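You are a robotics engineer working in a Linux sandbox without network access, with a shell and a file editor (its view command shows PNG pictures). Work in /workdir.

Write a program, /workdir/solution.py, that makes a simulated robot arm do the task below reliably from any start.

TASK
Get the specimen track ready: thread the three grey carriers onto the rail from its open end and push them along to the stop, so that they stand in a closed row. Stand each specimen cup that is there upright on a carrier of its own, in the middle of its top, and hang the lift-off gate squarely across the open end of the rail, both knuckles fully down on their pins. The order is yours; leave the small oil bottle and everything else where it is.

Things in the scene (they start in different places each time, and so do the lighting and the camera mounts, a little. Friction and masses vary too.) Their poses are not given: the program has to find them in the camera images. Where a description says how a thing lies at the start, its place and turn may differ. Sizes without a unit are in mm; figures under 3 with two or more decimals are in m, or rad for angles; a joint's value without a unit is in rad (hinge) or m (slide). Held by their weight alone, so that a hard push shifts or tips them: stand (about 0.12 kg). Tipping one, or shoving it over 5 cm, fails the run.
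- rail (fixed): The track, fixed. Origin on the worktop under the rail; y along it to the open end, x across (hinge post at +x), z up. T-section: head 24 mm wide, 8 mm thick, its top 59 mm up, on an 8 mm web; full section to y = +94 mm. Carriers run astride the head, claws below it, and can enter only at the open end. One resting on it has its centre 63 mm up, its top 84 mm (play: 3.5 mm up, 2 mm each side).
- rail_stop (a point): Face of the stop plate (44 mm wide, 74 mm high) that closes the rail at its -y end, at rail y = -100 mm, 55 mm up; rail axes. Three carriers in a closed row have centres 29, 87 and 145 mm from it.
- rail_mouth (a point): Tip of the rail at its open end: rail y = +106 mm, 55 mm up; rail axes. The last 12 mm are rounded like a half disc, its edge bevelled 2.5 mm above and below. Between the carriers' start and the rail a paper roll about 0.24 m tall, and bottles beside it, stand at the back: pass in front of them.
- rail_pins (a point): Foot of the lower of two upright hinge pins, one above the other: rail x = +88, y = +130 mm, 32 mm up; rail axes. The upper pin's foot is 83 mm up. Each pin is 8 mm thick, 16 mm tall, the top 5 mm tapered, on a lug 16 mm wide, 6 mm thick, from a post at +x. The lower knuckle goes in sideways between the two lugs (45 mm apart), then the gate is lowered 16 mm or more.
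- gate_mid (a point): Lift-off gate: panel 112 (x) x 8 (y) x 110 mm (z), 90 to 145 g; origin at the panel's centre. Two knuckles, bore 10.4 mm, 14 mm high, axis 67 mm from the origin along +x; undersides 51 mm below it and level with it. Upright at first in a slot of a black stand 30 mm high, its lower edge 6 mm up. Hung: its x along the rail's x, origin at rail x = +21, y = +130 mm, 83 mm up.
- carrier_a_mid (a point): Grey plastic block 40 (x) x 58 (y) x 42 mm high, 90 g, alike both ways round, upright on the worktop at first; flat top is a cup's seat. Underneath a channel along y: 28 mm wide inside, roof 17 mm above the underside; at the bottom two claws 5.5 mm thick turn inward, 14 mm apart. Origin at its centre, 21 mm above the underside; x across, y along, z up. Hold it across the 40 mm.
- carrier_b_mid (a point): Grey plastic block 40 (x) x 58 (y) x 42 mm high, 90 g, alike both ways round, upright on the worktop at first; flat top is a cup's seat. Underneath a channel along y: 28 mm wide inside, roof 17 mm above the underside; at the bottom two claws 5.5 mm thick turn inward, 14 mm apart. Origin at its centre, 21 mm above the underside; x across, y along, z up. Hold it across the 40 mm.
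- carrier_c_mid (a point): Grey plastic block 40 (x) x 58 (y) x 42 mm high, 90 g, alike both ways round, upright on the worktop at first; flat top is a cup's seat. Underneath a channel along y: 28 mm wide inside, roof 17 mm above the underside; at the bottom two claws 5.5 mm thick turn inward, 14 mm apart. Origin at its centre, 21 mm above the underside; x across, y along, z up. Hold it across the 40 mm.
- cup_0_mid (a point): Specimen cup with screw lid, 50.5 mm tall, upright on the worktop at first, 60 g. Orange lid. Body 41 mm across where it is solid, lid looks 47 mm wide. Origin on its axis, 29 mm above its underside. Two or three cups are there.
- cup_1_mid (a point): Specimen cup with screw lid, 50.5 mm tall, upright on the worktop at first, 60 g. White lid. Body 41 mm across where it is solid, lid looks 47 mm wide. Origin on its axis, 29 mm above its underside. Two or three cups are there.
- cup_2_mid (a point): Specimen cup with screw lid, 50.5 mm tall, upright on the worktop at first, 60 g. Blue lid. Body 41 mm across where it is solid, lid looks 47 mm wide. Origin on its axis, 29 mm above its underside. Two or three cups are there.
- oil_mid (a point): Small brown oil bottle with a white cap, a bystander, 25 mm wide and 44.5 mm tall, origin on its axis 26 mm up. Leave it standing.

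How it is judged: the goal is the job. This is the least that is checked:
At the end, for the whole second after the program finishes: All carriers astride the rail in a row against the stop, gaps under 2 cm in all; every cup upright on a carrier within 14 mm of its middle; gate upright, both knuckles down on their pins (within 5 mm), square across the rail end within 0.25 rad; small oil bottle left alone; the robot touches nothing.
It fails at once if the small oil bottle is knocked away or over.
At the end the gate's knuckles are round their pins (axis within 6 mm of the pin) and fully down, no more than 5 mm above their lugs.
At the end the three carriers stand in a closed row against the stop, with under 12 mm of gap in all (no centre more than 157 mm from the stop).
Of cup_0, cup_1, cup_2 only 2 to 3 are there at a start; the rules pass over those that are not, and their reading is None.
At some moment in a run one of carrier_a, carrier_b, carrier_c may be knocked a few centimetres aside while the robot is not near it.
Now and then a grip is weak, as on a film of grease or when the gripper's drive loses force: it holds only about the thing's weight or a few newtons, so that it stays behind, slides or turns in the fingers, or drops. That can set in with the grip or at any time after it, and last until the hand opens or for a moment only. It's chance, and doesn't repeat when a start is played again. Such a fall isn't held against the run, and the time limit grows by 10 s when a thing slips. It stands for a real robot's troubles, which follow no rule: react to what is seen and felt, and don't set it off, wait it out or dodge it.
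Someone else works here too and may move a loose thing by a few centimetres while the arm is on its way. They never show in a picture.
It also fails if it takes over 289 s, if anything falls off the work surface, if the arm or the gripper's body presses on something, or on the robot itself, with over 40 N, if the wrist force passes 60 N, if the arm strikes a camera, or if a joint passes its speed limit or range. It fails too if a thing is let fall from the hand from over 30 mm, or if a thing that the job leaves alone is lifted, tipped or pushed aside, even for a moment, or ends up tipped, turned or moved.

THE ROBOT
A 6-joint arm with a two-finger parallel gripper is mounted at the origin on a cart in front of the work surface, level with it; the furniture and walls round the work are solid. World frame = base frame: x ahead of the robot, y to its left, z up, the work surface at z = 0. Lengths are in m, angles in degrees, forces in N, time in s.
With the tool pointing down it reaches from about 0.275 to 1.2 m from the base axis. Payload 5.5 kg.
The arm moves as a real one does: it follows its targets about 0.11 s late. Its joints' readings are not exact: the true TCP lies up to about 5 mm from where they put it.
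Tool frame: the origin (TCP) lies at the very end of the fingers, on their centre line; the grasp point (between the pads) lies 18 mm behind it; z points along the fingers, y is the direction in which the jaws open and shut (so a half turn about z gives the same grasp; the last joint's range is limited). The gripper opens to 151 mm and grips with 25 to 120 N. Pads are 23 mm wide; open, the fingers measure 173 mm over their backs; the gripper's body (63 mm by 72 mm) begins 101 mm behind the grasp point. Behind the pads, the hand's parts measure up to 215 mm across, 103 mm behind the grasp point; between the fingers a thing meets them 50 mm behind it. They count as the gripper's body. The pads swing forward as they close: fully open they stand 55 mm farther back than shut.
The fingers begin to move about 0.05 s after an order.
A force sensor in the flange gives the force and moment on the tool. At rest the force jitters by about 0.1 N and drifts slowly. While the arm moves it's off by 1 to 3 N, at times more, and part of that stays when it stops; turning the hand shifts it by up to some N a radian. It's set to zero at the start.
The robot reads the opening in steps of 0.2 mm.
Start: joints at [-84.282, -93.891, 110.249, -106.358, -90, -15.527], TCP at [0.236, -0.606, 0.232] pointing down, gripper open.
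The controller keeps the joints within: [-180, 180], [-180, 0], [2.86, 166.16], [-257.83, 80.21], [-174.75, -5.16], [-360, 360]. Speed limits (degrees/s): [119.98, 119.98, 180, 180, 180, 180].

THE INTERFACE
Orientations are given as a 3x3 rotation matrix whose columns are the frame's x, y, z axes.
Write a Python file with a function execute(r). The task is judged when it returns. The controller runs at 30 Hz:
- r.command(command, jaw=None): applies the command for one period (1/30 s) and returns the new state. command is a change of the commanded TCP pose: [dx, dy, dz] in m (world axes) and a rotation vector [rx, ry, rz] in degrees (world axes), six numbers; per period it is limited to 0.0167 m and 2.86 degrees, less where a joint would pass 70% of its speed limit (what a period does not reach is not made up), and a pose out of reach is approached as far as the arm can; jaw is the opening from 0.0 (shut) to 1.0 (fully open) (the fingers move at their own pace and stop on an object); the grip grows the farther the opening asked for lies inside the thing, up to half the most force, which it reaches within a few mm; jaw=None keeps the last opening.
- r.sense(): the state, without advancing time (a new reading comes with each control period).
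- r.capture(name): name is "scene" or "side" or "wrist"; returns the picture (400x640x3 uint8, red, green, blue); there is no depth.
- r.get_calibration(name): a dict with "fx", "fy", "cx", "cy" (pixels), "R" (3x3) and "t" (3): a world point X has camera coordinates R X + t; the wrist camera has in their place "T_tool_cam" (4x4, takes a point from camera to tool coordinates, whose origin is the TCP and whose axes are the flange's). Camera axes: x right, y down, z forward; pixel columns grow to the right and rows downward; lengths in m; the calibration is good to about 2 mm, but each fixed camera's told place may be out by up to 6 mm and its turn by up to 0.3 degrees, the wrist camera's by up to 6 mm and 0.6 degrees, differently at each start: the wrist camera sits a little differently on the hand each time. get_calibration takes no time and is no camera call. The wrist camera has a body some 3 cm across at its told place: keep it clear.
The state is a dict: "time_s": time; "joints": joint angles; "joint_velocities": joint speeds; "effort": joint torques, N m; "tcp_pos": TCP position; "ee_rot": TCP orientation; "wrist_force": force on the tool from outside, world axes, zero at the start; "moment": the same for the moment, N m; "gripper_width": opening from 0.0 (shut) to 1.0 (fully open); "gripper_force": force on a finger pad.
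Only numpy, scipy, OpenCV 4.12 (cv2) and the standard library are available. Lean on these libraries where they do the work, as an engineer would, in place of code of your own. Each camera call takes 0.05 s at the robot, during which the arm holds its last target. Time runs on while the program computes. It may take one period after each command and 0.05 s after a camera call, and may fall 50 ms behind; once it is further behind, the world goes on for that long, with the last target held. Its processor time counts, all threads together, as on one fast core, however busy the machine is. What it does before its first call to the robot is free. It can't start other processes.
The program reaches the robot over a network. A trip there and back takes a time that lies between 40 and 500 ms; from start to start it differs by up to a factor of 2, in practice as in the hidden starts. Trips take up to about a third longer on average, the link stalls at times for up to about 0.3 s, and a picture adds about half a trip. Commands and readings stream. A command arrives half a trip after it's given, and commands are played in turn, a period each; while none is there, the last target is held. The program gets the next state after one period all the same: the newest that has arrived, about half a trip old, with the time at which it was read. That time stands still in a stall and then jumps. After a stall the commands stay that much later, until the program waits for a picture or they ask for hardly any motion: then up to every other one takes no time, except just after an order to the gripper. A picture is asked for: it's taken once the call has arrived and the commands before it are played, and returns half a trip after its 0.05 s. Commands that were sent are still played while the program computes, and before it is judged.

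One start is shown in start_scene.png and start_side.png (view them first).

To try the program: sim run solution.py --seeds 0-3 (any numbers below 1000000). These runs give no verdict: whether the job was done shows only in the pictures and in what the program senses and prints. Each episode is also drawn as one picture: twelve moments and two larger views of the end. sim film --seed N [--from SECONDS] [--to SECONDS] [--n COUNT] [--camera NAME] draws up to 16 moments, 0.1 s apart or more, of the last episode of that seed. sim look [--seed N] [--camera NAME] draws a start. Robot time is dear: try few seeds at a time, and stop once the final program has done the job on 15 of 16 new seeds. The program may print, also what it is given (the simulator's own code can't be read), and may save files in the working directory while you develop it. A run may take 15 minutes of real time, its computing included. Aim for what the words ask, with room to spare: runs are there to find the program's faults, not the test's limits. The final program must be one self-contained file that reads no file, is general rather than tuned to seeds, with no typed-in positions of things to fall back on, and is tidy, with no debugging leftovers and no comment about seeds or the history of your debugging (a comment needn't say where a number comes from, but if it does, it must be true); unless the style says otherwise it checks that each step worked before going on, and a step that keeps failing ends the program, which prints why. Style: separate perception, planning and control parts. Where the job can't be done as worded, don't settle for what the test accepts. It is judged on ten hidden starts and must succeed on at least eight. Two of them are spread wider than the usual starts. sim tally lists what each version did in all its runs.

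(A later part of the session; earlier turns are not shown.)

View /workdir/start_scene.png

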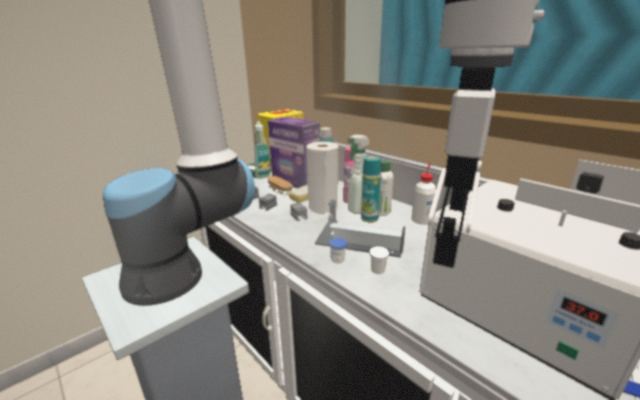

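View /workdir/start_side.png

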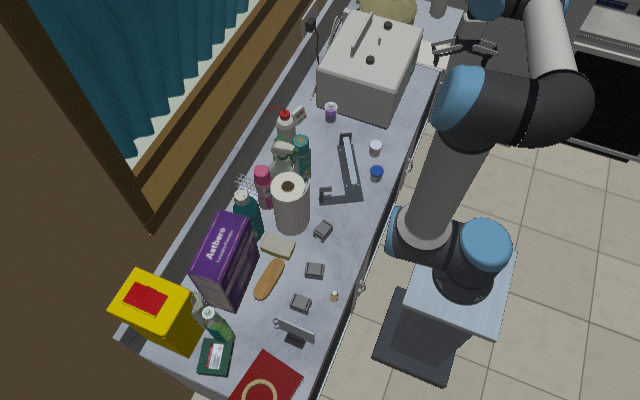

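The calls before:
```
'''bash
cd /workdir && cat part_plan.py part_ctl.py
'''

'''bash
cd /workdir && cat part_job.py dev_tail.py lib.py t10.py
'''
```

```text
# ======================================================================================
# Planning: clearance, grasps and routes
# ======================================================================================

NEAREST_X = 0.36  # the hand keeps this far ahead of the base, over the worktop and clear of the arm
NEAREST_WRIST = 0.27  # from the base axis; nearer, the elbow comes close to its limit
FLIP = hand_pose(0, 0, 0, 0)


def waypoint(T, from_yaw):
    """A tool pose as (x, y, z, yaw, tilt), its yaw reached from `from_yaw` within the last joint's range."""
    yaw = from_yaw + wrap(yaw_of(T) - from_yaw)
    if abs(yaw - from_yaw) > 30 * DEG:
        yaw += 2 * np.pi * (int(yaw < -275 * DEG) - int(yaw > 85 * DEG))
    return np.r_[T[:3, 3], yaw, untwist(pose(yaw=-yaw) @ T @ FLIP)[3:]]


def waypoint_pose(w):
    return pose(*w[:4]) @ twist(np.r_[0, 0, 0, w[4:]]) @ FLIP


def fill(corners, counts):
    """A lattice of points between eight corners."""
    u, v, w = (np.linspace([1, 0], [0, 1], n) for n in counts)
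    return np.einsum("ai,bj,ck,ijkx->abcx", u, v, w, corners.reshape(2, 2, 2, 3)).reshape(-1, 3)


def hand_points(opening, calibration):
    camera = calibration.mount[:3, 3] + box_corners(*[(-0.02, 0.02)] * 3)
    body = box_corners((-32, 32), (-36, 36), (-119, -200)) * MM
    flange = arc((0, 0), 46, -215, 0, 12)[:, :3] * MM
    return np.vstack([fill(hull, (4, 3, 2)) for hull in hand_hulls(opening)] + [fill(body, (3, 3, 2)), flange, camera])


def load_points(kind, held):
    """Points of a thing in the hand, in the tool frame."""
    x0, y0, _, x1, y1, top = np.r_[bounds(kind)[:, :3].min(0), bounds(kind)[:, 3:].max(0)]
    heights = (-top, top) if kind == "gate" else (0, top)
    return apply(held, fill(box_corners((x0, x1), (y0, y1), heights), (7 if kind == "gate" else 3, 4, 2)))


def clearance(points, things):
    """Least distance from a set of points, or from each of several, to the things; negative inside one."""
    least = np.inf
    for kind, T in things:
        x, y, z = np.moveaxis(apply(inv(T), points), -1, 0)
        for x0, x1, y0, y1, top, rounding in SOLIDS[kind]:
            dx, dy = np.maximum(x0 - x, x - x1), np.maximum(y0 - y, y - y1)
            aside = np.hypot(np.maximum(dx, 0), np.maximum(dy, 0)) + np.minimum(np.maximum(dx, dy), 0)
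            least = np.minimum(least, np.maximum(aside - rounding, z - top).min(-1))
    return least


class Grasp:
    """A tool pose, the opening to come down with, the width to be held, and a cost in mm of clearance.

    A makeshift grasp serves only to move a thing to where a proper one is possible.
    """

    def __init__(self, tool, opening, width, cost, makeshift=False):
        self.tool, self.opening, self.width, self.cost, self.makeshift = tool, opening, width, cost, makeshift
        self.room = self.feasible = None


class Load:
    """A thing in the hand: its pose in the tool frame now, and when it was gripped."""

    def __init__(self, kind, shape, grasp, held):
        self.kind, self.shape, self.grasp = kind, shape, grasp
        self.held = self.as_gripped = held


def leaning(tool, angle):
    """A tool pose tipped about the jaws' axis through the middle of the pads."""
    pads = pose(z=-14 * MM)
    return tool @ pads @ twist((0, 0, 0, 0, angle * DEG, 0)) @ inv(pads)


def carrier_grasps(carrier):
    """Straight down across the width; failing that across the length, or leaning away from something tall."""
    options = []
    for turn in (-np.pi / 2, np.pi / 2):
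        for along in (0, -6, 6, -12, 12):
            for opening, tightness in ((56, 0), (48, 3)):
                for height, shallowness in ((16, 0), (24, 4)):
                    tool = carrier @ hand_pose(0, along * MM, height * MM, turn)
                    options.append(Grasp(tool, opening * MM, CARRIER_WIDTH, 0.4 * abs(along) + tightness + shallowness))
        for lean in (0, -14, 14, -26, 26, -37, 37):
            for offset in (-1, 0, 1):
                cost = 25 + 0.3 * abs(lean) + 2 * abs(offset)
                across = carrier @ hand_pose(0, offset * 14 * MM, 18 * MM, turn)
                lengthwise = carrier @ hand_pose(offset * 8 * MM, 0, 18 * MM, turn + np.pi / 2)
                options.append(Grasp(leaning(across, lean), 49 * MM, CARRIER_WIDTH, cost, makeshift=True))
                options.append(Grasp(leaning(lengthwise, lean), 67 * MM, CARRIER_LENGTH, cost, makeshift=True))
    return options


def cup_grasps(cup):
    x, y, z = cup[:3, 3]
    return [Grasp(leaning(hand_pose(x, y, z + 20 * MM, yaw), lean), opening * MM, CUP_WIDTH, cost)
            for yaw in np.arange(0, 360, 15) * DEG
            for opening, lean, cost in ((62, 0, 0), (54, 0, 3), (54, 14, 20), (54, -14, 20))]


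def cup_placings(seat, held):
    """The ways to stand a held cup on a seat."""
    return [Grasp(seat @ pose(yaw=yaw) @ inv(held), 54 * MM, CUP_WIDTH, 0) for yaw in np.arange(0, 360, 10) * DEG]


def gate_grasps(gate):
    """Over its centre of mass, the camera above the knuckles, and deep: should it slide, it comes to
    stand on the worktop while it is still between the fingers."""
    return [Grasp(gate @ hand_pose(2 * MM, 0, 3 * MM, 0), 26 * MM, GATE_THICKNESS, 0)]


class Planner:
    MARGINS = 10 * MM, 25 * MM  # on the way, from known things and from clutter; less where a route begins and ends

    def __init__(self, scene, calibration):
        self.scene, self.calibration = scene, calibration

    def best_grasp(self, options, target, from_yaw):
        """The option with most room round the hand and least turning."""
        others = [(kind, T) for kind, T in self.scene.things() if T is not target]
        hands = {opening: hand_points(opening, self.calibration) for opening in {g.opening for g in options}}

        def cost(grasp):
            points = apply(grasp.tool, hands[grasp.opening])
            grasp.room = clearance(points, others)
            room, clutter = grasp.room / MM, self.scene.clutter.distance(points).min() / MM
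            wrist = grasp.tool[:2, 3] - WRIST_TO_TCP * grasp.tool[:2, 2]
            grasp.feasible = room > 0 and clutter > 4 and np.linalg.norm(wrist) > NEAREST_WRIST
            crowding = 1.5 * max(12 - room, 0) + 6 * max(2 - room, 0)
            crowding += 0.3 * max(35 - clutter, 0) + 4 * max(13 - clutter, 0)
            turning = abs(waypoint(grasp.tool, from_yaw)[3] - from_yaw)
            return not grasp.feasible, grasp.cost + crowding + 1.5 * turning

        return min(options, key=cost)

    def _room(self, tools, body):
        """For each tool pose, the distance of the body to the known things and to the clutter."""
        points = np.array([apply(T, body) for T in tools])
        return np.c_[clearance(points, self.scene.things()), self.scene.clutter.distance(points).min(1)]

    def route(self, start, goal, opening, load=None):
        """Waypoints from one waypoint to a tool pose: up, across, and down, no higher than need be."""
        end = waypoint(goal, start[3])
        body = hand_points(opening, self.calibration)
        if load is not None:
            body = np.r_[body, load_points(*load)]
        at_ends = self._room([waypoint_pose(start), goal], body) - 2 * MM
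        candidates = []
        for way in self._ways(start, end, turning=load is not None and load[0] == "gate"):
            legs = np.diff(way, axis=0)
            cost = np.maximum(np.hypot(legs[:, 0], legs[:, 1]), 0.15 * abs(legs[:, 3])).sum()
            cost += self._over_oil(way, load) if load else 0
            for rise in (0, 0.012, 0.025, 0.045, 0.07, 0.11, 0.2):
                path = np.r_[[start], way, [end]]
                path[1:-1, 2] = min(max(start[2], end[2]) + rise, ClutterMap.HEIGHT + 0.12)
                candidates.append((cost + (10 if load else 2) * rise, path))
        best, best_shortfall = None, np.inf
        for _, path in sorted(candidates, key=lambda c: c[0]):
            steps = pace(path, 15 * MM, 8 * DEG)
            from_ends = np.linalg.norm(steps[:, None, :2] - path[[0, -1], :2], axis=2)
            wanted = np.minimum((at_ends + 0.15 * from_ends[..., None]).min(1), self.MARGINS)
            shortfall = np.maximum(wanted - self._room(map(waypoint_pose, steps), body), 0).max(0).sum()
            if shortfall < best_shortfall - MM:
                best, best_shortfall = path, shortfall
            if shortfall < MM:
                break
        return best

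    @staticmethod
    def _ways(start, end, turning):
        """The straight way, and ways along lanes parallel to the worktop's edge, perhaps with the hand turned."""
        yield np.array([start, end])
        for lane in np.arange(NEAREST_X, 0.5, 0.02):
            for turn in (0, -30 * DEG, -60 * DEG) if turning else (0,):
                for shares in (0.2, 0.8), (0.15, 0.6):
                    via = np.array([start + share * (end - start) for share in shares])
                    via[:, 0], via[:, 3] = lane, via[:, 3] + turn
                    yield np.r_[[start], via, [end]]

    def _over_oil(self, path, load):
        """Extra cost of carrying a load above the oil bottle, onto which it could fall."""
        if self.scene.oil is None:
            return 0.0
        steps = pace(path, 15 * MM, 15 * DEG)
        offsets = (self.scene.oil[:2, 3] - steps[:, :2]) @ (1, 1j) * np.exp(-1j * steps[:, 3])
        outline = np.unique(load_points(*load)[:, :2].round(3) @ (1, -1j))
        return 12 * max(0.05 - np.abs(offsets[:, None] - outline).min(), 0)

    def free_spot(self, tool, load, room):
        """A tool pose that stands the load on the worktop, nearby and with the given room round it."""
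        held = load.held
        body = np.r_[hand_points(load.grasp.opening, self.calibration), load_points(load.kind, held)]
        if load.grasp.makeshift:
            body = np.r_[body, apply(carrier_grasps(held)[0].tool, hand_points(56 * MM, self.calibration)[:-8])]
        now = tool @ held
        x, y = now[:2, 3]
        places = [(x + dx, y + dy) for dx in np.arange(-5, 6) * 0.02 for dy in np.arange(-7, 8) * 0.02]
        wrist = -WRIST_TO_TCP * tool[:2, 2] + tool[:2, 3] - (x, y)
        places = [p for p in places if p == (x, y) or (p[0] > NEAREST_X and np.linalg.norm(p + wrist) > NEAREST_WRIST)]
        places.sort(key=lambda p: np.hypot(p[0] - x, p[1] - y))
        best, most = None, -np.inf
        for place in places:
            spot = pose(*place, 0, yaw_of(now)) @ inv(held)
            found = self._room([spot], body).min()
            if found > most:
                best, most = spot, found
            if found >= room:
                break
        return best

    def clear_of_stand(self, tool):
        """A tool pose from which the held gate comes down in the stand's slot, or else beside the stand."""
        across = apply(inv(self.scene.stand), tool[:3, 3])[1]
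        if abs(across) < MM or abs(across) > 45 * MM:
            return tool
        return shifted(tool, self.scene.stand[:3, 1] * (np.sign(across) * 45 * MM - across))


def pace(path, stride, turn):
    """Points along a path of waypoints, at most a stride or a turn apart."""
    points = [path[0]]
    for a, b in zip(path[:-1], path[1:]):
        count = np.ceil(max(np.linalg.norm(b[:3] - a[:3]) / stride, np.linalg.norm(b[3:] - a[3:]) / turn) - 1e-6)
        points.extend(np.linspace(a, b, int(max(count, 0)) + 1)[1:])
    return np.array(points)


# ======================================================================================
# Control: moving, feeling and gripping
# ======================================================================================

PERIOD = 1 / 30


class StepFailed(Exception):
    """A step did not work, but may if it is tried again."""


class Arm:
    """The robot in calibrated coordinates."""

    CONTACT = 6.0  # N, above what the sensor is off by while the arm moves
    FIRM_GRIP = 35.0  # N; a sound grip gives about 60
    # How far the target may run ahead of the readings where contact is likely; the arm is stiffer up and down.
    LEVEL_LEAD, UPRIGHT_LEAD = 2.2 * MM, 1.2 * MM

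    def __init__(self, robot):
        self.robot = robot
        self.calibration = Calibration(robot.get_calibration("wrist"))
        self.state = robot.sense()
        self.sent = self._reading()
        self.yaw = yaw_of(self.sent)
        self.jaw_order = None
        self.asked_opening = self.opening
        self.force_zero = np.zeros(3)

    def _reading(self):
        T = np.eye(4)
        T[:3, :3], T[:3, 3] = self.state["ee_rot"], self.state["tcp_pos"]
        return T

    @property
    def pose(self):
        return self.calibration.true_pose(self._reading())

    @property
    def target(self):
        return self.calibration.true_pose(self.sent)

    @property
    def waypoint(self):
        return waypoint(self.target, self.yaw)

    @property
    def opening(self):
        return self.state["gripper_width"] * FULL_OPENING

    @property
    def grip_is_firm(self):
        return self.state["gripper_force"] > self.FIRM_GRIP

    @property
    def time(self):
        return self.state["time_s"]

    def step(self, T=None):
        """One control period, towards T or holding still."""
        goal = self.sent if T is None else self.calibration.reported_pose(T)
        shift = goal[:3, 3] - self.sent[:3, 3]
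        turn = Rotation.from_matrix(goal[:3, :3] @ self.sent[:3, :3].T).as_rotvec(degrees=True)
        self.state = self.robot.command([*shift, *turn], self.jaw_order)
        self.jaw_order, self.sent = None, goal
        self.yaw += wrap(yaw_of(goal) - self.yaw)

    def hold(self, periods):
        for _ in range(periods):
            self.step()

    def settle(self):
        """Wait for readings of the arm at rest on its target."""
        for _ in range(60):
            off = untwist(inv(self.sent) @ self._reading())
            still = np.abs(self.state["joint_velocities"]).max() < 0.6
            if still and np.linalg.norm(off[:3]) < 0.2 * MM and np.linalg.norm(off[3:]) < 0.05 * DEG:
                return
            self.step()
        self.sent = self._reading()

    def follow(self, path, speed=0.3, turn_rate=75 * DEG, loaded=False):
        """Run through waypoints with smooth starts, stops and corners.

        With a load the arm brakes, and False is returned, as soon as the grip weakens.
        """
        points = pace(path, speed * PERIOD, turn_rate * PERIOD)
        if len(points) < 2:
            return True
        window = np.hanning(min(len(points) + 7, 16))[1:-1]
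        strides = np.transpose([np.convolve(column, window / window.sum()) for column in np.diff(points, axis=0).T])
        points = np.cumsum(np.r_[points[:1], strides], axis=0)
        index, rate, last = 0.0, 1.0, len(points) - 1
        while index < last and rate > 0:
            if rate < 1 or (loaded and not self.grip_is_firm):
                rate -= 0.25
            index = min(index + rate, last)
            self.step(waypoint_pose(np.array([np.interp(index, np.arange(last + 1), column) for column in points.T])))
        return index == last

    def move(self, T, speed=0.2, loaded=False):
        return self.follow(np.array([self.waypoint, waypoint(T, self.yaw)]), speed, loaded=loaded)

    def rise(self, height, speed=0.15, loaded=False):
        return self.move(shifted(self.target, (0, 0, height)), speed, loaded)

    def look(self):
        self.hold(7)
        picture = self.robot.capture("wrist")
        self.state = self.robot.sense()
        self.settle()
        return View(picture, self._reading(), self.opening, self.calibration)

    def tare(self):
        self.settle()
        readings = []
        for _ in range(3):
            self.step()
            readings.append(self.state["wrist_force"])
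        self.force_zero = np.mean(readings, 0)

    def feel(self, goal, speed, careful=()):
        """Move straight to a position until something is touched; returns the force felt, or None.

        `careful` lists stretches, as distances left to the goal, in which contact is likely. There
        the target stays just ahead of the readings, so that late readings cannot cause a hard push.
        """
        start = self.target
        length = np.linalg.norm(goal - start[:3, 3])
        way = (goal - start[:3, 3]) / max(length, 1e-9)
        lead = self.UPRIGHT_LEAD if abs(way[2]) > 0.5 else self.LEVEL_LEAD
        sent = rate = 0.0
        acceleration = 0.4
        farthest, since = 0.0, self.time
        while True:
            reached = (self.pose[:3, 3] - start[:3, 3]) @ way
            force = self.state["wrist_force"] - self.force_zero
            if reached > farthest + 0.2 * MM:
                farthest, since = reached, self.time
            stuck = self.time - since > 1.5
            if np.linalg.norm(force) > self.CONTACT or stuck:
                touched = min(reached, sent)
                for back in np.linspace(sent, touched, int((sent - touched) / (4 * MM)) + 2)[1:]:
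                    self.step(shifted(start, way * back))
                return force
            if reached > length - 0.3 * MM:
                self.step(shifted(start, way * length))
                return None
            allowed = min([length] + [max(length - far, reached + lead) for far, near in careful
                                      if reached + lead < length - near])
            rate = min(rate + acceleration * PERIOD, speed, np.sqrt(2 * acceleration * max(allowed - sent, 0)))
            sent = min(sent + rate * PERIOD, max(allowed, sent))
            self.step(shifted(start, way * sent))

    def slide(self, goal, speed, careful=()):
        """Like feel, but gives way to side forces. Returns how far short of the goal it was stopped."""
        goal = goal.copy()
        way = goal - self.target[:3, 3]
        way /= np.linalg.norm(way)
        for _ in range(12):
            force = self.feel(goal, speed, careful)
            left = (goal - self.target[:3, 3]) @ way
            if force is None:
                return 0.0
            against = -force @ way
            sideways = force + against * way
            if np.linalg.norm(sideways) < max(0.4 * against, 2.0):
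                break
            give = 0.4 * MM * sideways / np.linalg.norm(sideways)
            goal += give
            self.step(shifted(self.target, give))
            self.hold(10)
            careful = [*careful, (left, left - 3 * MM)]
        return left

    def set_jaw(self, opening):
        self.asked_opening = opening
        self.jaw_order = opening / FULL_OPENING

    def await_jaw(self):
        for _ in range(75):
            if abs(self.opening - self.asked_opening) < 1.5 * MM:
                return
            self.step()
        raise StepFailed("the fingers do not reach their opening")

    def open_to(self, opening):
        self.set_jaw(opening)
        self.await_jaw()

    def grip(self, width):
        """Close gently on a thing of a given width; True if it is held firmly."""
        squeezed = max(width - 8 * MM, 0)
        for opening in np.linspace(self.asked_opening, squeezed, int((self.asked_opening - squeezed) / (2 * MM)) + 2):
            self.set_jaw(opening)
            self.step()
        firm = 0
        for _ in range(40):
            self.step()
            firm = firm + 1 if self.grip_is_firm else 0
            if firm == 3:
                return self.holds(width)
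        return False

    def holds(self, width):
        return -5 * MM < self.opening - width < 8 * MM and self.state["gripper_force"] > 0.2
```

```text
# ======================================================================================
# The job
# ======================================================================================

class JobFailed(Exception):
    """The job cannot be finished."""


class Job:
    TRIES = 5
    ROW_TOLERANCE = 2.5 * MM
    SEAT_TOLERANCE = 6 * MM

    # Viewpoints (x, y, z, yaw) with the hand above the tall things or in front of them. The first
    # five see the rail, from yaws and heights that differ as the calibration needs.
    SURVEY = [(0.42, -0.30, 0.28, -60), (0.49, -0.19, 0.21, 20), (0.46, -0.16, 0.18, -70),
              (0.47, -0.29, 0.28, -170), (0.45, 0.03, 0.28, -180), (0.45, 0.29, 0.28, -180)]
    SEARCH = [(0.45, -0.33, 0.28, -160), (0.47, -0.15, 0.28, -180), (0.45, 0.1, 0.28, -180), (0.45, 0.33, 0.28, -180)]

    # How well a held thing's pose is known from the pick, and how far it may slip before it is gripped anew.
    LOOSENESS = {"carrier": spread((2, 0.5, 1.5), (1, 0.3, 1)), "cup": spread((1.5, 1.5, 1.5), (0, 0, 0)),
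                 "gate": spread((1, 1.5, 1.5), (0.5, 1, 1))}
    SLIP_LIMITS = {"carrier": (2.5 * MM, 2 * DEG), "cup": (6 * MM, 5 * DEG), "gate": (4 * MM, 2.5 * DEG)}

    def __init__(self, robot):
        self.arm = Arm(robot)
        self.scene = self.planner = None
        self.colours = set()  # of the cups that are there
        self.load = None

    def report(self, text):
        print(f"{self.arm.time:6.1f} s  {text}")

    def run(self):
        self.survey()
        for _ in range(3 * CARRIERS):
            if len(self.scene.row) < CARRIERS:
                self.attempt(self.mount_carrier)
        if len(self.scene.row) < CARRIERS:
            raise JobFailed("no place was found where a carrier can be gripped properly")
        self.attempt(self.close_row)
        for _ in range(2 * len(LIDS)):
            if self.unseated_cups():
                self.attempt(self.seat_cup)
        self.attempt(self.close_row)
        self.attempt(self.hang_gate)
        self.final_check()

    def attempt(self, step):
        for _ in range(self.TRIES):
            try:
                return step()
            except StepFailed as trouble:
                self.report(f"{step.__name__}: {trouble}")
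                reason = trouble
            self.recover()
        raise JobFailed(f"{step.__name__} keeps failing: {reason}")

    def recover(self):
        """Empty the hand and look for whatever is missing: first nearby, then everywhere."""
        if self.load:
            self.put_down(3 * MM, 38 * MM)  # it may have dropped, and stand below the fingers
        if self.something_missing():
            self.look_around()
        if self.something_missing():
            self.search()

    def something_missing(self):
        scene = self.scene
        carriers = len(scene.carriers) + len(scene.row)
        return carriers < CARRIERS or len(self.colours) < 2 or self.colours - set(scene.cups) or scene.gate is None

    # ---- looking ----

    def tour(self, viewpoints):
        self.arm.rise(viewpoints[0][2] - self.arm.target[2, 3])
        self.arm.set_jaw(FULL_OPENING)
        views = []
        for x, y, z, yaw in viewpoints:
            self.arm.move(hand_pose(x, y, z, yaw * DEG), 0.3)
            views.append(self.arm.look())
        return views

    def survey(self):
        """Calibrate on the rail, find the things, and map the clutter round them."""
        views = self.tour(self.SURVEY)
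        rail = find_rail(views[:5])
        if rail is None:
            raise JobFailed("the rail was not found")
        self.scene = scene = Scene(rail)
        self.planner = Planner(scene, self.arm.calibration)
        for view in views:
            view.refresh()
            scene.note_loose_things(view)
        scene.note_gate(views[-1])
        scene.clutter = ClutterMap(views, scene.things())
        self.colours = set(scene.cups)
        self.report(f"found {len(scene.carriers)} carriers and the cups: {', '.join(sorted(self.colours))}")
        if self.something_missing():
            self.search()

    def look_around(self):
        """A wide view of the worktop below the hand."""
        arm = self.arm
        arm.rise(0.24 - arm.target[2, 3], 0.25)
        arm.move(hand_pose(*arm.target[:3, 3], arm.yaw))
        arm.open_to(FULL_OPENING)
        view = arm.look()
        self.scene.note_loose_things(view)
        if self.scene.gate is None:
            self.scene.note_gate(view)

    def search(self):
        """Look the rail and the whole work area over afresh."""
        self.inspect_row()
        views = self.tour(self.SEARCH)
        self.scene.carriers = []
        for view in views:
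            self.scene.note_loose_things(view)
        if self.scene.gate is None:
            self.scene.note_gate(views[-1])
        self.colours |= set(self.scene.cups)

    def inspect_row(self, newcomer=None):
        self.travel(self.scene.rail @ hand_pose(0, 15 * MM, 0.2, -np.pi / 2), 64 * MM)
        self.scene.note_row(self.arm.look(), newcomer)

    # ---- handling ----

    def travel(self, goal, opening):
        """Go somewhere with the hand empty."""
        arm = self.arm
        arm.set_jaw(opening)
        arm.follow(self.planner.route(arm.waypoint, goal, max(opening, min(arm.opening, 64 * MM))))
        arm.await_jaw()

    def carry(self, goal, watchful=True):
        """Take the load somewhere; if watchful, stop on the way when the grip weakens."""
        arm = self.arm
        path = self.planner.route(arm.waypoint, goal, arm.opening, (self.load.kind, self.load.held))
        return arm.follow(path, 0.2, 65 * DEG, loaded=watchful)

    def pick(self, kind, shape, target, grasps, locate):
        """Hover over a thing until it is seen where it is expected, then take it. Returns its pose."""
        arm = self.arm
        top = target[2, 3] + SOLIDS[kind][:, 4].max()

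        def plan():
            best = self.planner.best_grasp(grasps(target), target, arm.yaw)
            if not best.feasible:
                raise StepFailed(f"no room for the hand round the {kind}")
            return best

        grasp = plan()
        for _ in range(4):
            hover = shifted(grasp.tool, (0, 0, top + 35 * MM - grasp.tool[2, 3]))
            self.travel(hover, grasp.opening)
            target = locate(arm.look(), target)
            grasp = plan()
            if gap(grasp.tool, hover) < 13 * MM and np.linalg.norm(untwist(inv(hover) @ grasp.tool)[3:]) < 16 * DEG:
                break
        else:
            raise StepFailed(f"the {kind} does not stay in place")
        arm.set_jaw(grasp.opening)
        arm.move(shifted(grasp.tool, (0, 0, top + 15 * MM - grasp.tool[2, 3])))
        arm.await_jaw()
        arm.tare()
        finger_ends = np.min([apply(grasp.tool, hull)[:, 2] for hull in hand_hulls(grasp.opening)])
        entry = top - finger_ends
        careful = [(entry + 2.5 * MM, entry - (8 if kind == "cup" else 3) * MM)]
        if arm.feel(grasp.tool[:3, 3], 0.06, careful) is not None:
            arm.rise(hover[2, 3] - arm.target[2, 3])
            raise StepFailed(f"the fingers met something on the way down to the {kind}")
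        if not arm.grip(grasp.width):
            self.release(grasp.opening, hover[2, 3] - arm.target[2, 3])
            raise StepFailed(f"no firm grip on the {kind}")
        self.load = Load(kind, shape, grasp, inv(arm.pose) @ target)
        return target

    def check_load(self):
        """Look at the thing in the hand; returns the view, and whether it sits as it was gripped."""
        arm, load = self.arm, self.load
        view = arm.look()
        if not arm.holds(load.grasp.width):
            self.load = None
            raise StepFailed(f"the {load.kind} has left the hand")
        held = find_held(view, load.shape, load.as_gripped, self.LOOSENESS[load.kind])
        if held is None:  # at the hinge, tall things can come between the camera and the gate
            return view, arm.grip_is_firm and load.kind == "gate"
        load.held = held
        slip = untwist(inv(load.as_gripped) @ held)
        distance, angle = self.SLIP_LIMITS[load.kind]
        return view, arm.grip_is_firm and np.linalg.norm(slip[:3]) < distance and np.linalg.norm(slip[3:]) < angle

    def require_steady(self):
        view, steady = self.check_load()
        if not steady:
            raise StepFailed(f"the {self.load.kind} slips in the fingers")
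        return view

    def lift(self, height):
        """Raise a thing just gripped, and make sure that it has come along."""
        arm = self.arm
        start = arm.target
        if not (arm.rise(height, 0.07, loaded=True) and self.check_load()[1]):
            kind = self.load.kind
            self.lower_and_release(start[:3, 3], height)
            raise StepFailed(f"the {kind} slips as it is lifted")

    def lower(self, goal, doubt):
        """Lower the load until it stands, which it may do up to `doubt` above the goal."""
        self.arm.tare()
        self.arm.slide(goal, 0.04, [(doubt, 0)])

    def lower_and_release(self, goal, doubt):
        if self.arm.holds(self.load.grasp.width):
            self.lower(goal, doubt)
        self.release(self.load.grasp.opening, 75 * MM)

    def release(self, opening, rise):
        self.arm.open_to(opening)
        self.load = None
        self.arm.rise(rise)

    def put_down(self, room, doubt):
        """Stand the load on the nearest part of the worktop that leaves `room` round it."""
        arm = self.arm
        spot = self.planner.free_spot(arm.target, self.load, room)
        height = np.clip(arm.target[2, 3] - spot[2, 3], 2 * MM, doubt + 3 * MM)
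        self.carry(shifted(spot, (0, 0, height)), watchful=False)
        self.lower_and_release(spot[:3, 3] - (0, 0, 2 * MM), doubt + 2 * MM)
        self.scene.note_loose_things(arm.look())

    # ---- carriers ----

    def locate_carrier(self, view, expected):
        scene = self.scene
        seen, _ = scene.note_loose_things(view)
        if scene.gate is not None and gap(scene.gate, view.tool) < 0.16:
            scene.note_gate(view, scene.gate[:2, 3])
        seen = [T for T in seen if gap(T, expected) < 0.06]
        if not seen:
            scene.carriers = [T for T in scene.carriers if T is not expected]
            raise StepFailed("the carrier is not where it was")
        return min(seen, key=lambda T: gap(T, expected))

    def next_carrier(self):
        """The carrier that is easiest to take, and of those the nearest to the rail."""
        def cost(carrier):
            grasp = self.planner.best_grasp(carrier_grasps(carrier), carrier, self.arm.yaw)
            return not grasp.feasible, grasp.cost + max(10 - grasp.room / MM, 0) + 10 * gap(carrier, self.scene.rail)

        if not self.scene.carriers:
            raise StepFailed("a carrier is missing; it may have fallen over")
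        return min(self.scene.carriers, key=cost)

    def mount_carrier(self):
        arm, scene = self.arm, self.scene
        carrier = self.pick("carrier", CARRIER, self.next_carrier(), carrier_grasps, self.locate_carrier)
        scene.carriers = [T for T in scene.carriers if T is not carrier]
        load = self.load
        if load.grasp.makeshift:
            return self.move_into_the_open()
        if load.held[0, 1] > 0:  # either end may lead: take the one on the camera's side
            load.held = load.as_gripped = load.held @ pose(yaw=np.pi)
        self.lift(18 * MM)
        self.thread_carrier()
        count = len(scene.row)
        scene.row.append(arm.target @ load.held)
        self.release(49 * MM, 45 * MM)
        self.inspect_row(scene.row[-1])
        if len(scene.row) == count:
            raise StepFailed("the carrier is not on the rail")
        self.report(f"carrier {len(scene.row)} is on the rail, gaps {self.row_slack() / MM:.1f} mm")
        if self.row_slack() > self.ROW_TOLERANCE:
            self.push_row()

    def move_into_the_open(self):
        """Take a hemmed-in carrier to where it can be gripped properly."""
        arm = self.arm
        start = arm.target
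        if not (arm.rise(12 * MM, 0.05, loaded=True) and arm.holds(self.load.grasp.width)):
            self.lower_and_release(start[:3, 3], 12 * MM)
            raise StepFailed("the carrier slips as it is lifted")
        self.put_down(20 * MM, 12 * MM)
        self.report("moved a carrier into the open")
        self.recover()

    def thread_carrier(self):
        """Line the held carrier up with the rail's open end and slide it on until it meets the stop or the row."""
        arm, scene, load = self.arm, self.scene, self.load
        riding = RIDING_Z + RIDING_PLAY / 2
        touching = MOUTH_Y + CARRIER_LENGTH / 2
        before_mouth = pose(0, touching + 8 * MM, riding)
        arrived = False
        while not arrived:
            arrived = self.carry(scene.rail @ before_mouth @ inv(load.held))
            view = self.require_steady()
        rail = scene.rail_seen_in(view, [(view.tool @ load.held, bounds("carrier"))])
        arm.move(rail @ before_mouth @ inv(load.held))
        arm.tare()
        beyond_home = STOP_Y + (len(scene.row) + 0.5) * CARRIER_LENGTH - 3 * MM
        run = touching - beyond_home
        goal = (rail @ pose(0, beyond_home, riding) @ inv(load.held))[:3, 3]
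        entered = run - arm.slide(goal, 0.07, [(run, run - 14 * MM), (5 * MM, 0)])
        if entered < 50 * MM:
            if arm.slide(arm.target[:3, 3] + rail[:3, 1] * (entered + 10 * MM), 0.02) > 8 * MM:
                raise JobFailed("a carrier is jammed on the rail's end")
            raise StepFailed("the carrier does not go onto the rail")

    def row_slack(self):
        """The gaps in the row, all together."""
        row = self.scene.row
        return self.scene.on_rail(row[-1])[1] - STOP_Y - (len(row) - 0.5) * CARRIER_LENGTH

    def push_row(self):
        """Push the carriers on the rail to the stop with the shut fingers."""
        arm, scene = self.arm, self.scene
        pad_half_width, standoff = 11.5 * MM, 8 * MM
        behind = scene.on_rail(scene.row[-1])[1] + CARRIER_LENGTH / 2 + pad_half_width + standoff
        start = scene.rail @ hand_pose(0, behind, 68 * MM, -np.pi / 2)
        self.travel(shifted(start, (0, 0, 80 * MM)), 0.0)
        arm.move(shifted(start, (0, 0, 25 * MM)))
        arm.tare()
        if arm.feel(start[:3, 3], 0.03, [(21 * MM, 12 * MM)]) is None:
            run = standoff + self.row_slack() + 6 * MM
            arm.feel(start[:3, 3] - scene.rail[:3, 1] * run, 0.03, [(11 * MM, 0)])
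            arm.move(shifted(arm.target, scene.rail[:3, 1] * standoff))
        arm.rise(80 * MM)
        self.inspect_row()
        self.report(f"pushed the row, gaps {self.row_slack() / MM:.1f} mm")

    def close_row(self):
        if self.row_slack() > self.ROW_TOLERANCE:
            self.push_row()
        if self.row_slack() > self.ROW_TOLERANCE:
            raise StepFailed("the row is not closed")

    # ---- cups ----

    def unseated_cups(self):
        scene = self.scene
        self.colours |= set(scene.cups)
        seated = {colour for colour, cup in scene.cups.items()
                  if scene.seat_of(cup) is not None and gap(cup, scene.row[scene.seat_of(cup)]) < self.SEAT_TOLERANCE}
        return self.colours - seated

    def next_cup(self):
        """A cup that stands badly on the row, or else the one with most room round it."""
        def ease(colour):
            cup = self.scene.cups[colour]
            grasp = self.planner.best_grasp(cup_grasps(cup), cup, self.arm.yaw)
            return cup[2, 3] > SEAT_Z / 2, min(grasp.room, 12 * MM)

        waiting = sorted(self.unseated_cups() & set(self.scene.cups))
        if not waiting:
            raise StepFailed("a cup is missing; it may have fallen over")
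        return max(waiting, key=ease)

    def seat_cup(self):
        arm, scene = self.arm, self.scene
        if not self.unseated_cups():
            return
        colour = self.next_cup()

        def locate(view, expected):
            seen = scene.note_loose_things(view)[1] if expected[2, 3] < SEAT_Z / 2 else find_cups(view, SEAT_Z)
            del scene.cups[colour]
            if colour not in seen:
                raise StepFailed(f"the {colour} cup is not where it was")
            scene.cups[colour] = seen[colour]
            return seen[colour]

        self.pick("cup", LIDS[colour], scene.cups[colour], cup_grasps, locate)
        del scene.cups[colour]
        self.lift(18 * MM)

        taken = {scene.seat_of(cup) for cup in scene.cups.values()}
        carrier = next(T for i, T in enumerate(scene.row) if i not in taken)
        seat = pose(*carrier[:2, 3], SEAT_Z)
        placing = self.planner.best_grasp(cup_placings(seat, self.load.held), None, arm.yaw).tool

        def over_seat(height):
            return shifted(placing, seat[:3, 3] + (0, 0, height) - apply(placing, self.load.held[:3, 3]))

        while not self.carry(over_seat(18 * MM)) and gap(arm.target, seat) > 12 * MM:
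            self.require_steady()
        _, steady = self.check_load()
        arm.move(over_seat(np.clip(arm.target[2, 3] - over_seat(0)[2, 3], 2 * MM, 18 * MM)))
        self.lower(over_seat(-4 * MM)[:3, 3], (8 if steady else 22) * MM)
        scene.cups[colour] = seat
        self.release(54 * MM, 55 * MM)
        self.inspect_row()
        if colour in self.unseated_cups():
            raise StepFailed(f"the {colour} cup does not stand in the middle of its carrier")
        self.report(f"the {colour} cup stands {gap(scene.cups[colour], carrier) / MM:.1f} mm from its carrier's middle")

    # ---- gate ----

    def locate_gate(self, view, expected):
        gate = self.scene.note_gate(view, expected[:2, 3])
        if gate is None:
            self.scene.gate = None
            raise StepFailed("the gate is not where it was")
        return gate

    def hang_gate(self):
        scene = self.scene
        if scene.gate is None:
            raise StepFailed("the gate is not in its stand")
        self.pick("gate", GATE, scene.gate, gate_grasps, self.locate_gate)
        self.lift(38 * MM)
        scene.gate = None
        try:
            self.bring_gate_onto_pins()
        except StepFailed as trouble:
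            raise JobFailed(f"{trouble}; a gate outside its stand cannot be taken up again") from trouble
        self.release(24 * MM, 90 * MM)
        scene.gate = scene.rail @ HUNG
        self.check_gate()

    def check_gate(self):
        scene = self.scene
        self.arm.move(shifted(self.arm.target, -30 * MM * scene.rail[:3, 0]))
        view = self.arm.look()
        rail = scene.rail_seen_in(view, [(scene.gate, bounds("gate", -55 * MM))])
        fit = Fit(GATE, rail @ HUNG, [view], spread((1.5, 4, 2), (1, 1.5, 4)), (6, 4, 3, 2), [(rail, RAIL.boxes)])
        offset, turn = hinge_error(rail, fit.pose)
        self.report(f"the knuckles are {offset / MM:.1f} mm from their seats, the gate {turn / DEG:.1f} degrees off square")
        if fit.support < 0.45 or offset > 5 * MM or turn > 8 * DEG:
            raise JobFailed("the gate does not hang as it should")

    def bring_gate_onto_pins(self):
        """Sideways between the lugs, then down until the knuckles rest on them."""
        arm, scene, load = self.arm, self.scene, self.load
        lift, aside = 21 * MM, 42 * MM
        beside_pins = pose(-aside, 0, lift) @ HUNG
        for _ in range(2 * self.TRIES):
            arrived = self.carry(scene.rail @ beside_pins @ inv(load.held))
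            view, steady = self.check_load()
            if not steady:
                self.regrip_gate()
            if not (steady and arrived):
                continue
            rail = scene.rail_seen_in(view, [(view.tool @ load.held, bounds("gate", -55 * MM))])
            beside, down = rail @ beside_pins @ inv(load.held), rail @ HUNG @ inv(load.held)
            arm.move(beside)
            arm.tare()
            if arm.feel(down[:3, 3] + (0, 0, lift), 0.04, [(18 * MM, 9 * MM)]) is None:
                arm.slide(down[:3, 3] - (0, 0, 5 * MM), 0.04, [(lift + MM, 15 * MM), (7 * MM, 0)])
                view, _ = self.check_load()
                if hinge_error(rail, view.tool @ load.held)[0] < 4 * MM:
                    return
                arm.slide(np.r_[arm.target[:2, 3], beside[2, 3]], 0.02)
            self.report("the knuckles did not go onto the pins")
            if arm.slide(beside[:3, 3], 0.02) > 10 * MM:
                raise StepFailed("the gate is caught on the hinge post")
        raise StepFailed("the gate does not go onto its pins")

    def regrip_gate(self):
        """Stand a slipping gate on its lower edge, and grip it anew with the fingers still round it."""
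        arm, load = self.arm, self.load
        self.report("the gate slips in the fingers")
        if gap(arm.target, self.scene.stand) < 0.1:
            self.carry(self.planner.clear_of_stand(arm.target), watchful=False)
        upright = pose(*(arm.target @ load.held)[:2, 3], 55 * MM, yaw_of(arm.target))
        self.lower(np.r_[arm.target[:2, 3], gate_grasps(upright)[0].tool[2, 3]], 60 * MM)
        for _ in range(self.TRIES):
            arm.open_to(16 * MM)
            view = arm.look()
            seen = [find_held(view, GATE, start, self.LOOSENESS["gate"]) for start in (inv(view.tool) @ upright, load.held)]
            gate = next((view.tool @ held for held in seen if held is not None), upright)
            tool = gate_grasps(pose(*gate[:3, 3], yaw_of(gate)))[0].tool
            arm.move(tool, 0.04)
            if arm.grip(GATE_THICKNESS):
                load.held = inv(arm.pose) @ gate
                self.check_load()
                load.as_gripped = load.held
                return
        raise StepFailed("no firm grip on the gate")

    def final_check(self):
        self.inspect_row()
        if self.row_slack() > 2 * self.ROW_TOLERANCE or self.unseated_cups():
            raise JobFailed("the row or a cup has shifted since it was put in place")
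        self.report("the track is ready")


def execute(r):
    cv2.setNumThreads(1)
    try:
        Job(r).run()
    except (JobFailed, StepFailed) as trouble:
        print(f"Stopped: {trouble}")
INJECT=[]


_execute = execute
def execute(r):
    import pickle, traceback, sys
    log={'s':[],'v':[],'ev':[]}
    inj={'n':None};todo=list(INJECT)
    ca=Job.carry
    def ca2(s,goal,watchful=True):
        for t in todo:
            if t[0]==s.load.kind and watchful: todo.remove(t);inj['n']=t[1];inj['w']=t[2];break
        return ca(s,goal,watchful)
    Job.carry=ca2
    class W:
        def command(s,c,jaw=None):
            if inj['n'] is not None:
                inj['n']-=1
                if inj['n']==0: jaw=inj['w']/151;print('     INJECT',r.sense()['time_s'],r.sense()['tcp_pos'].round(3));inj['n']=None
            st=r.command(c,jaw);log['s'].append(np.r_[st['time_s'],st['tcp_pos'],st['wrist_force'],st['gripper_width']*151,st['gripper_force'],c[:3]]);return st
        def sense(s): return r.sense()
        def get_calibration(s,n): return r.get_calibration(n)
        def capture(s,n):
            im=r.capture(n);log['v'].append((im,r.sense(),r.get_calibration(n)));return im
    global find_held
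    fh=find_held
    def find_held(view,shape,expected,sig):
        h=fh(view,shape,expected,sig);F=Fit(shape,view.tool@(expected if h is None else h),[view],sig,(2,))
        print('     held v%d'%(len(log['v'])-1),None if h is None else np.round(untwist(inv(expected)@h)/np.r_[[MM]*3,[DEG]*3],1),round(F.support,2),round(F.coverage,2),'in tool',None if h is None else np.round(h[:3,3]*1000,1))
        log['ev'].append((len(log['v'])-1,expected,h));return h
    rs=Scene.rail_seen_in
    def rs2(s,view,screens=()):
        T=rs(s,view,screens);print('     rail',np.round(untwist(inv(s.rail)@T)/np.r_[[MM]*3,[DEG]*3],2)[[0,1,2,5]]);log['cal'].append((s.rail,view.calibration.errors));return T
    Scene.rail_seen_in=rs2
    fe=Arm.feel
    def fe2(s,goal,speed,careful=()):
        t=s.time;f=fe(s,goal,speed,careful)
        if f is not None: print('     touch %.1f-%.1f'%(t,s.time),np.round(f,1),'left %.1f'%(np.linalg.norm(goal-s.target[:3,3])*1000))
        return f
    Arm.feel=fe2
    ro=Planner.route
    def ro2(s,a,g,o,load=None):
        import time;t=time.process_time();p=ro(s,a,g,o,load);t=time.process_time()-t
        if t>.25 or (load and load[0]=='gate'): print('     route %.2f'%t,np.round(p[:,:4]*[1000,1000,1000,57.3]).astype(int).tolist())
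        return p
    Planner.route=ro2
    key=int(r.get_calibration('side')['t'][0]*1e6)%10000
    print('log',key)
    fo=open('/workdir/d/run%d.pkl'%key,'wb',buffering=0)
    class L(list):
        def __init__(s,k): s.k=k
        def append(s,x): list.append(s,0);pickle.dump((s.k,x),fo)
    for k in ('s','v','ev'): log[k]=L(k)
    log['cal']=L('cal')
    try: _execute(W())
    except Exception: print(traceback.format_exc())
import pickle,time,glob,os
for f in ('geo','rob','fit','det'):
    if os.path.exists(f'part_{f}.py'): exec(open(f'part_{f}.py').read())
cv2.setNumThreads(1)
np.set_printoptions(precision=2,suppress=True,linewidth=170)
def load(f):
    o=pickle.load(open(f,'rb'));cal=Calibration(o[0][2]);V=[]
    for im,s,k in o:
        T=np.eye(4);T[:3,:3]=s['ee_rot'];T[:3,3]=s['tcp_pos'];V.append(View(im,T,s['gripper_width']*.151,cal))
    return cal,V
def pp(T): return np.r_[T[:3,3]*1000,yaw_of(T)/DEG]
def ortho(v,T,z,ext,res,step=.01):
    a,b=np.meshgrid(np.arange(ext[0],ext[1],res),np.arange(ext[3],ext[2],-res))
    u=v.pixels(apply(T,np.stack([a,b,0*a+z],-1))).astype('f4')
    O=np.clip(cv2.remap(v.rgb[:,:,::-1].copy(),u[...,0],u[...,1],cv2.INTER_CUBIC)*1.3,0,255).astype('u1')
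    for x in np.arange(ext[0],ext[1],step): cv2.line(O,(round((x-ext[0])/res),0),(round((x-ext[0])/res),2000),(0,160,0) if abs(x)>1e-6 else (0,0,255))
    for x in np.arange(ext[3],ext[2],-step): cv2.line(O,(0,round((ext[3]-x)/res)),(2000,round((ext[3]-x)/res)),(0,160,0) if abs(x)>1e-6 else (0,0,255))
    return O
def draw(v,items,s=1.5,screens=()):
    im=cv2.resize(np.clip(v.rgb[:,:,::-1]*np.where(v.clear,1.2,.9)[...,None],0,255).astype('u1'),None,fx=s,fy=s,interpolation=cv2.INTER_CUBIC)
    for sh,T in items:
        m=Matches(v,sh,T,2,screens);u=v.pixels(apply(T,sh.seen_from(apply(inv(T),v.camera[:3,3]))));ok=m.found.copy();ok[ok]=abs(m.residuals(T)[0])<.9
        for p,k,vi in zip(u,ok,m.visible): cv2.circle(im,tuple(np.round((p+.5)*s-.5).astype(int).tolist()),1,(0,255,0) if k else (0,0,255) if vi else (255,0,0),-1)
    return im

def loadrun(k):
    f=open(f'd/run{k}.pkl','rb');log={'s':[],'v':[],'ev':[],'cal':[]}
    while True:
        try: a,b=pickle.load(f);log[a].append(b)
        except Exception: break
    cal=Calibration(log['v'][0][2]);V=[]
    if log['cal']: cal.errors=log['cal'][0][1];cal.done=True
    for im,s,k in log['v']:
        T=np.eye(4);T[:3,:3]=s['ee_rot'];T[:3,3]=s['tcp_pos'];V.append(View(im,T,s['gripper_width']*.151,cal));V[-1].t=s['time_s']
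    S=np.array(log['s']);S[:,9:12]=np.cumsum(S[:,9:12],0)+S[0,1:4];S[:,1:4]*=1000;S[:,9:12]*=1000
    return log,V,S
exec(open('lib.py').read());exec(open('part_plan.py').read())
def scene_of(k):
    log,V,S=loadrun(k);cal=V[0].calibration
    cal.errors=np.zeros(10);cal.done=False;[v.refresh() for v in V];rail=find_rail(V[:5]);sc=Scene(rail)
    for v in V: v.refresh()
    for v in V[:6]: sc.note_loose_things(v)
    sc.note_gate(V[5]);sc.clutter=ClutterMap(V[:6],sc.things());return log,V,S,sc,Planner(sc,cal)
def desc(P,g):
    pts=apply(g.tool,hand_points(g.opening,P.calibration));return (pp(g.tool).round().tolist(),'tilt %.0f'%np.degrees(np.arccos(-g.tool[2,2]*.99999)),g.width,g.makeshift,bool(g.feasible),round(g.room*1000),round(float(P.scene.clutter.distance(pts).min()*1000)))
if __name__=='__main__':
  out=[]
  for k,i in ((6560,-1),(6079,11),(6745,5)):
    log,V,S,sc,P=scene_of(k)
    if k==6079:
        for v in V[7:13]: sc.note_loose_things(v)
    else: sc.note_loose_things(V[i])
    for c in sc.carriers:
        t=time.process_time();g=P.best_grasp(carrier_grasps(c),c,-1);print(k,pp(c).round(),desc(P,g),round(time.process_time()-t,3))
    if k==6560:
        c=min(sc.carriers,key=lambda T:T[1,3])
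        for x,y in ((478,-19),(485,-21),(490,-22),(495,-23)):
          for yaw in (yaw_of(V[-1].tool),yaw_of(V[-1].tool)+wrap(2*(yaw_of(c)+np.pi/2-yaw_of(V[-1].tool)))/4): print(x,round(yaw/DEG),round(sc.clutter.distance(apply(hand_pose(x*MM,y*MM,.078,yaw),hand_points(.056,P.calibration))).min()*1000))
    g=Grid((.42,-.25),(.72,.2),.0007);im=V[4].from_above(V[4].rgb,g,0)[0][:,:,::-1].astype('u1').copy()
    X=np.stack(np.meshgrid(np.arange(g.size[0])*g.cell+.42,np.arange(g.size[1])*g.cell-.25),-1);im[sc.clutter.distance(np.dstack([X,0*X[...,0]]))<0,2]+=50;out.append(im[::-1])
    # carriers all round the roll
    if k==6560:
      sc.carriers=[];bad=0;n=0;ms=0
      for y in np.arange(-.05,.12,.02):
        for yaw in np.arange(0,180,20)*DEG:
            x=.56
            while sc.clutter.distance(apply(pose(x,y,0,yaw),load_points('carrier',np.eye(4)))).min()<.004: x-=.002
            c=pose(x,y,0,yaw);g=P.best_grasp(carrier_grasps(c),c,-1);n+=1
            if not g.feasible: print('  infeasible',pp(c).round(),desc(P,g))
      print(n)
  cv2.imwrite('m1.png',np.hstack(out))
```

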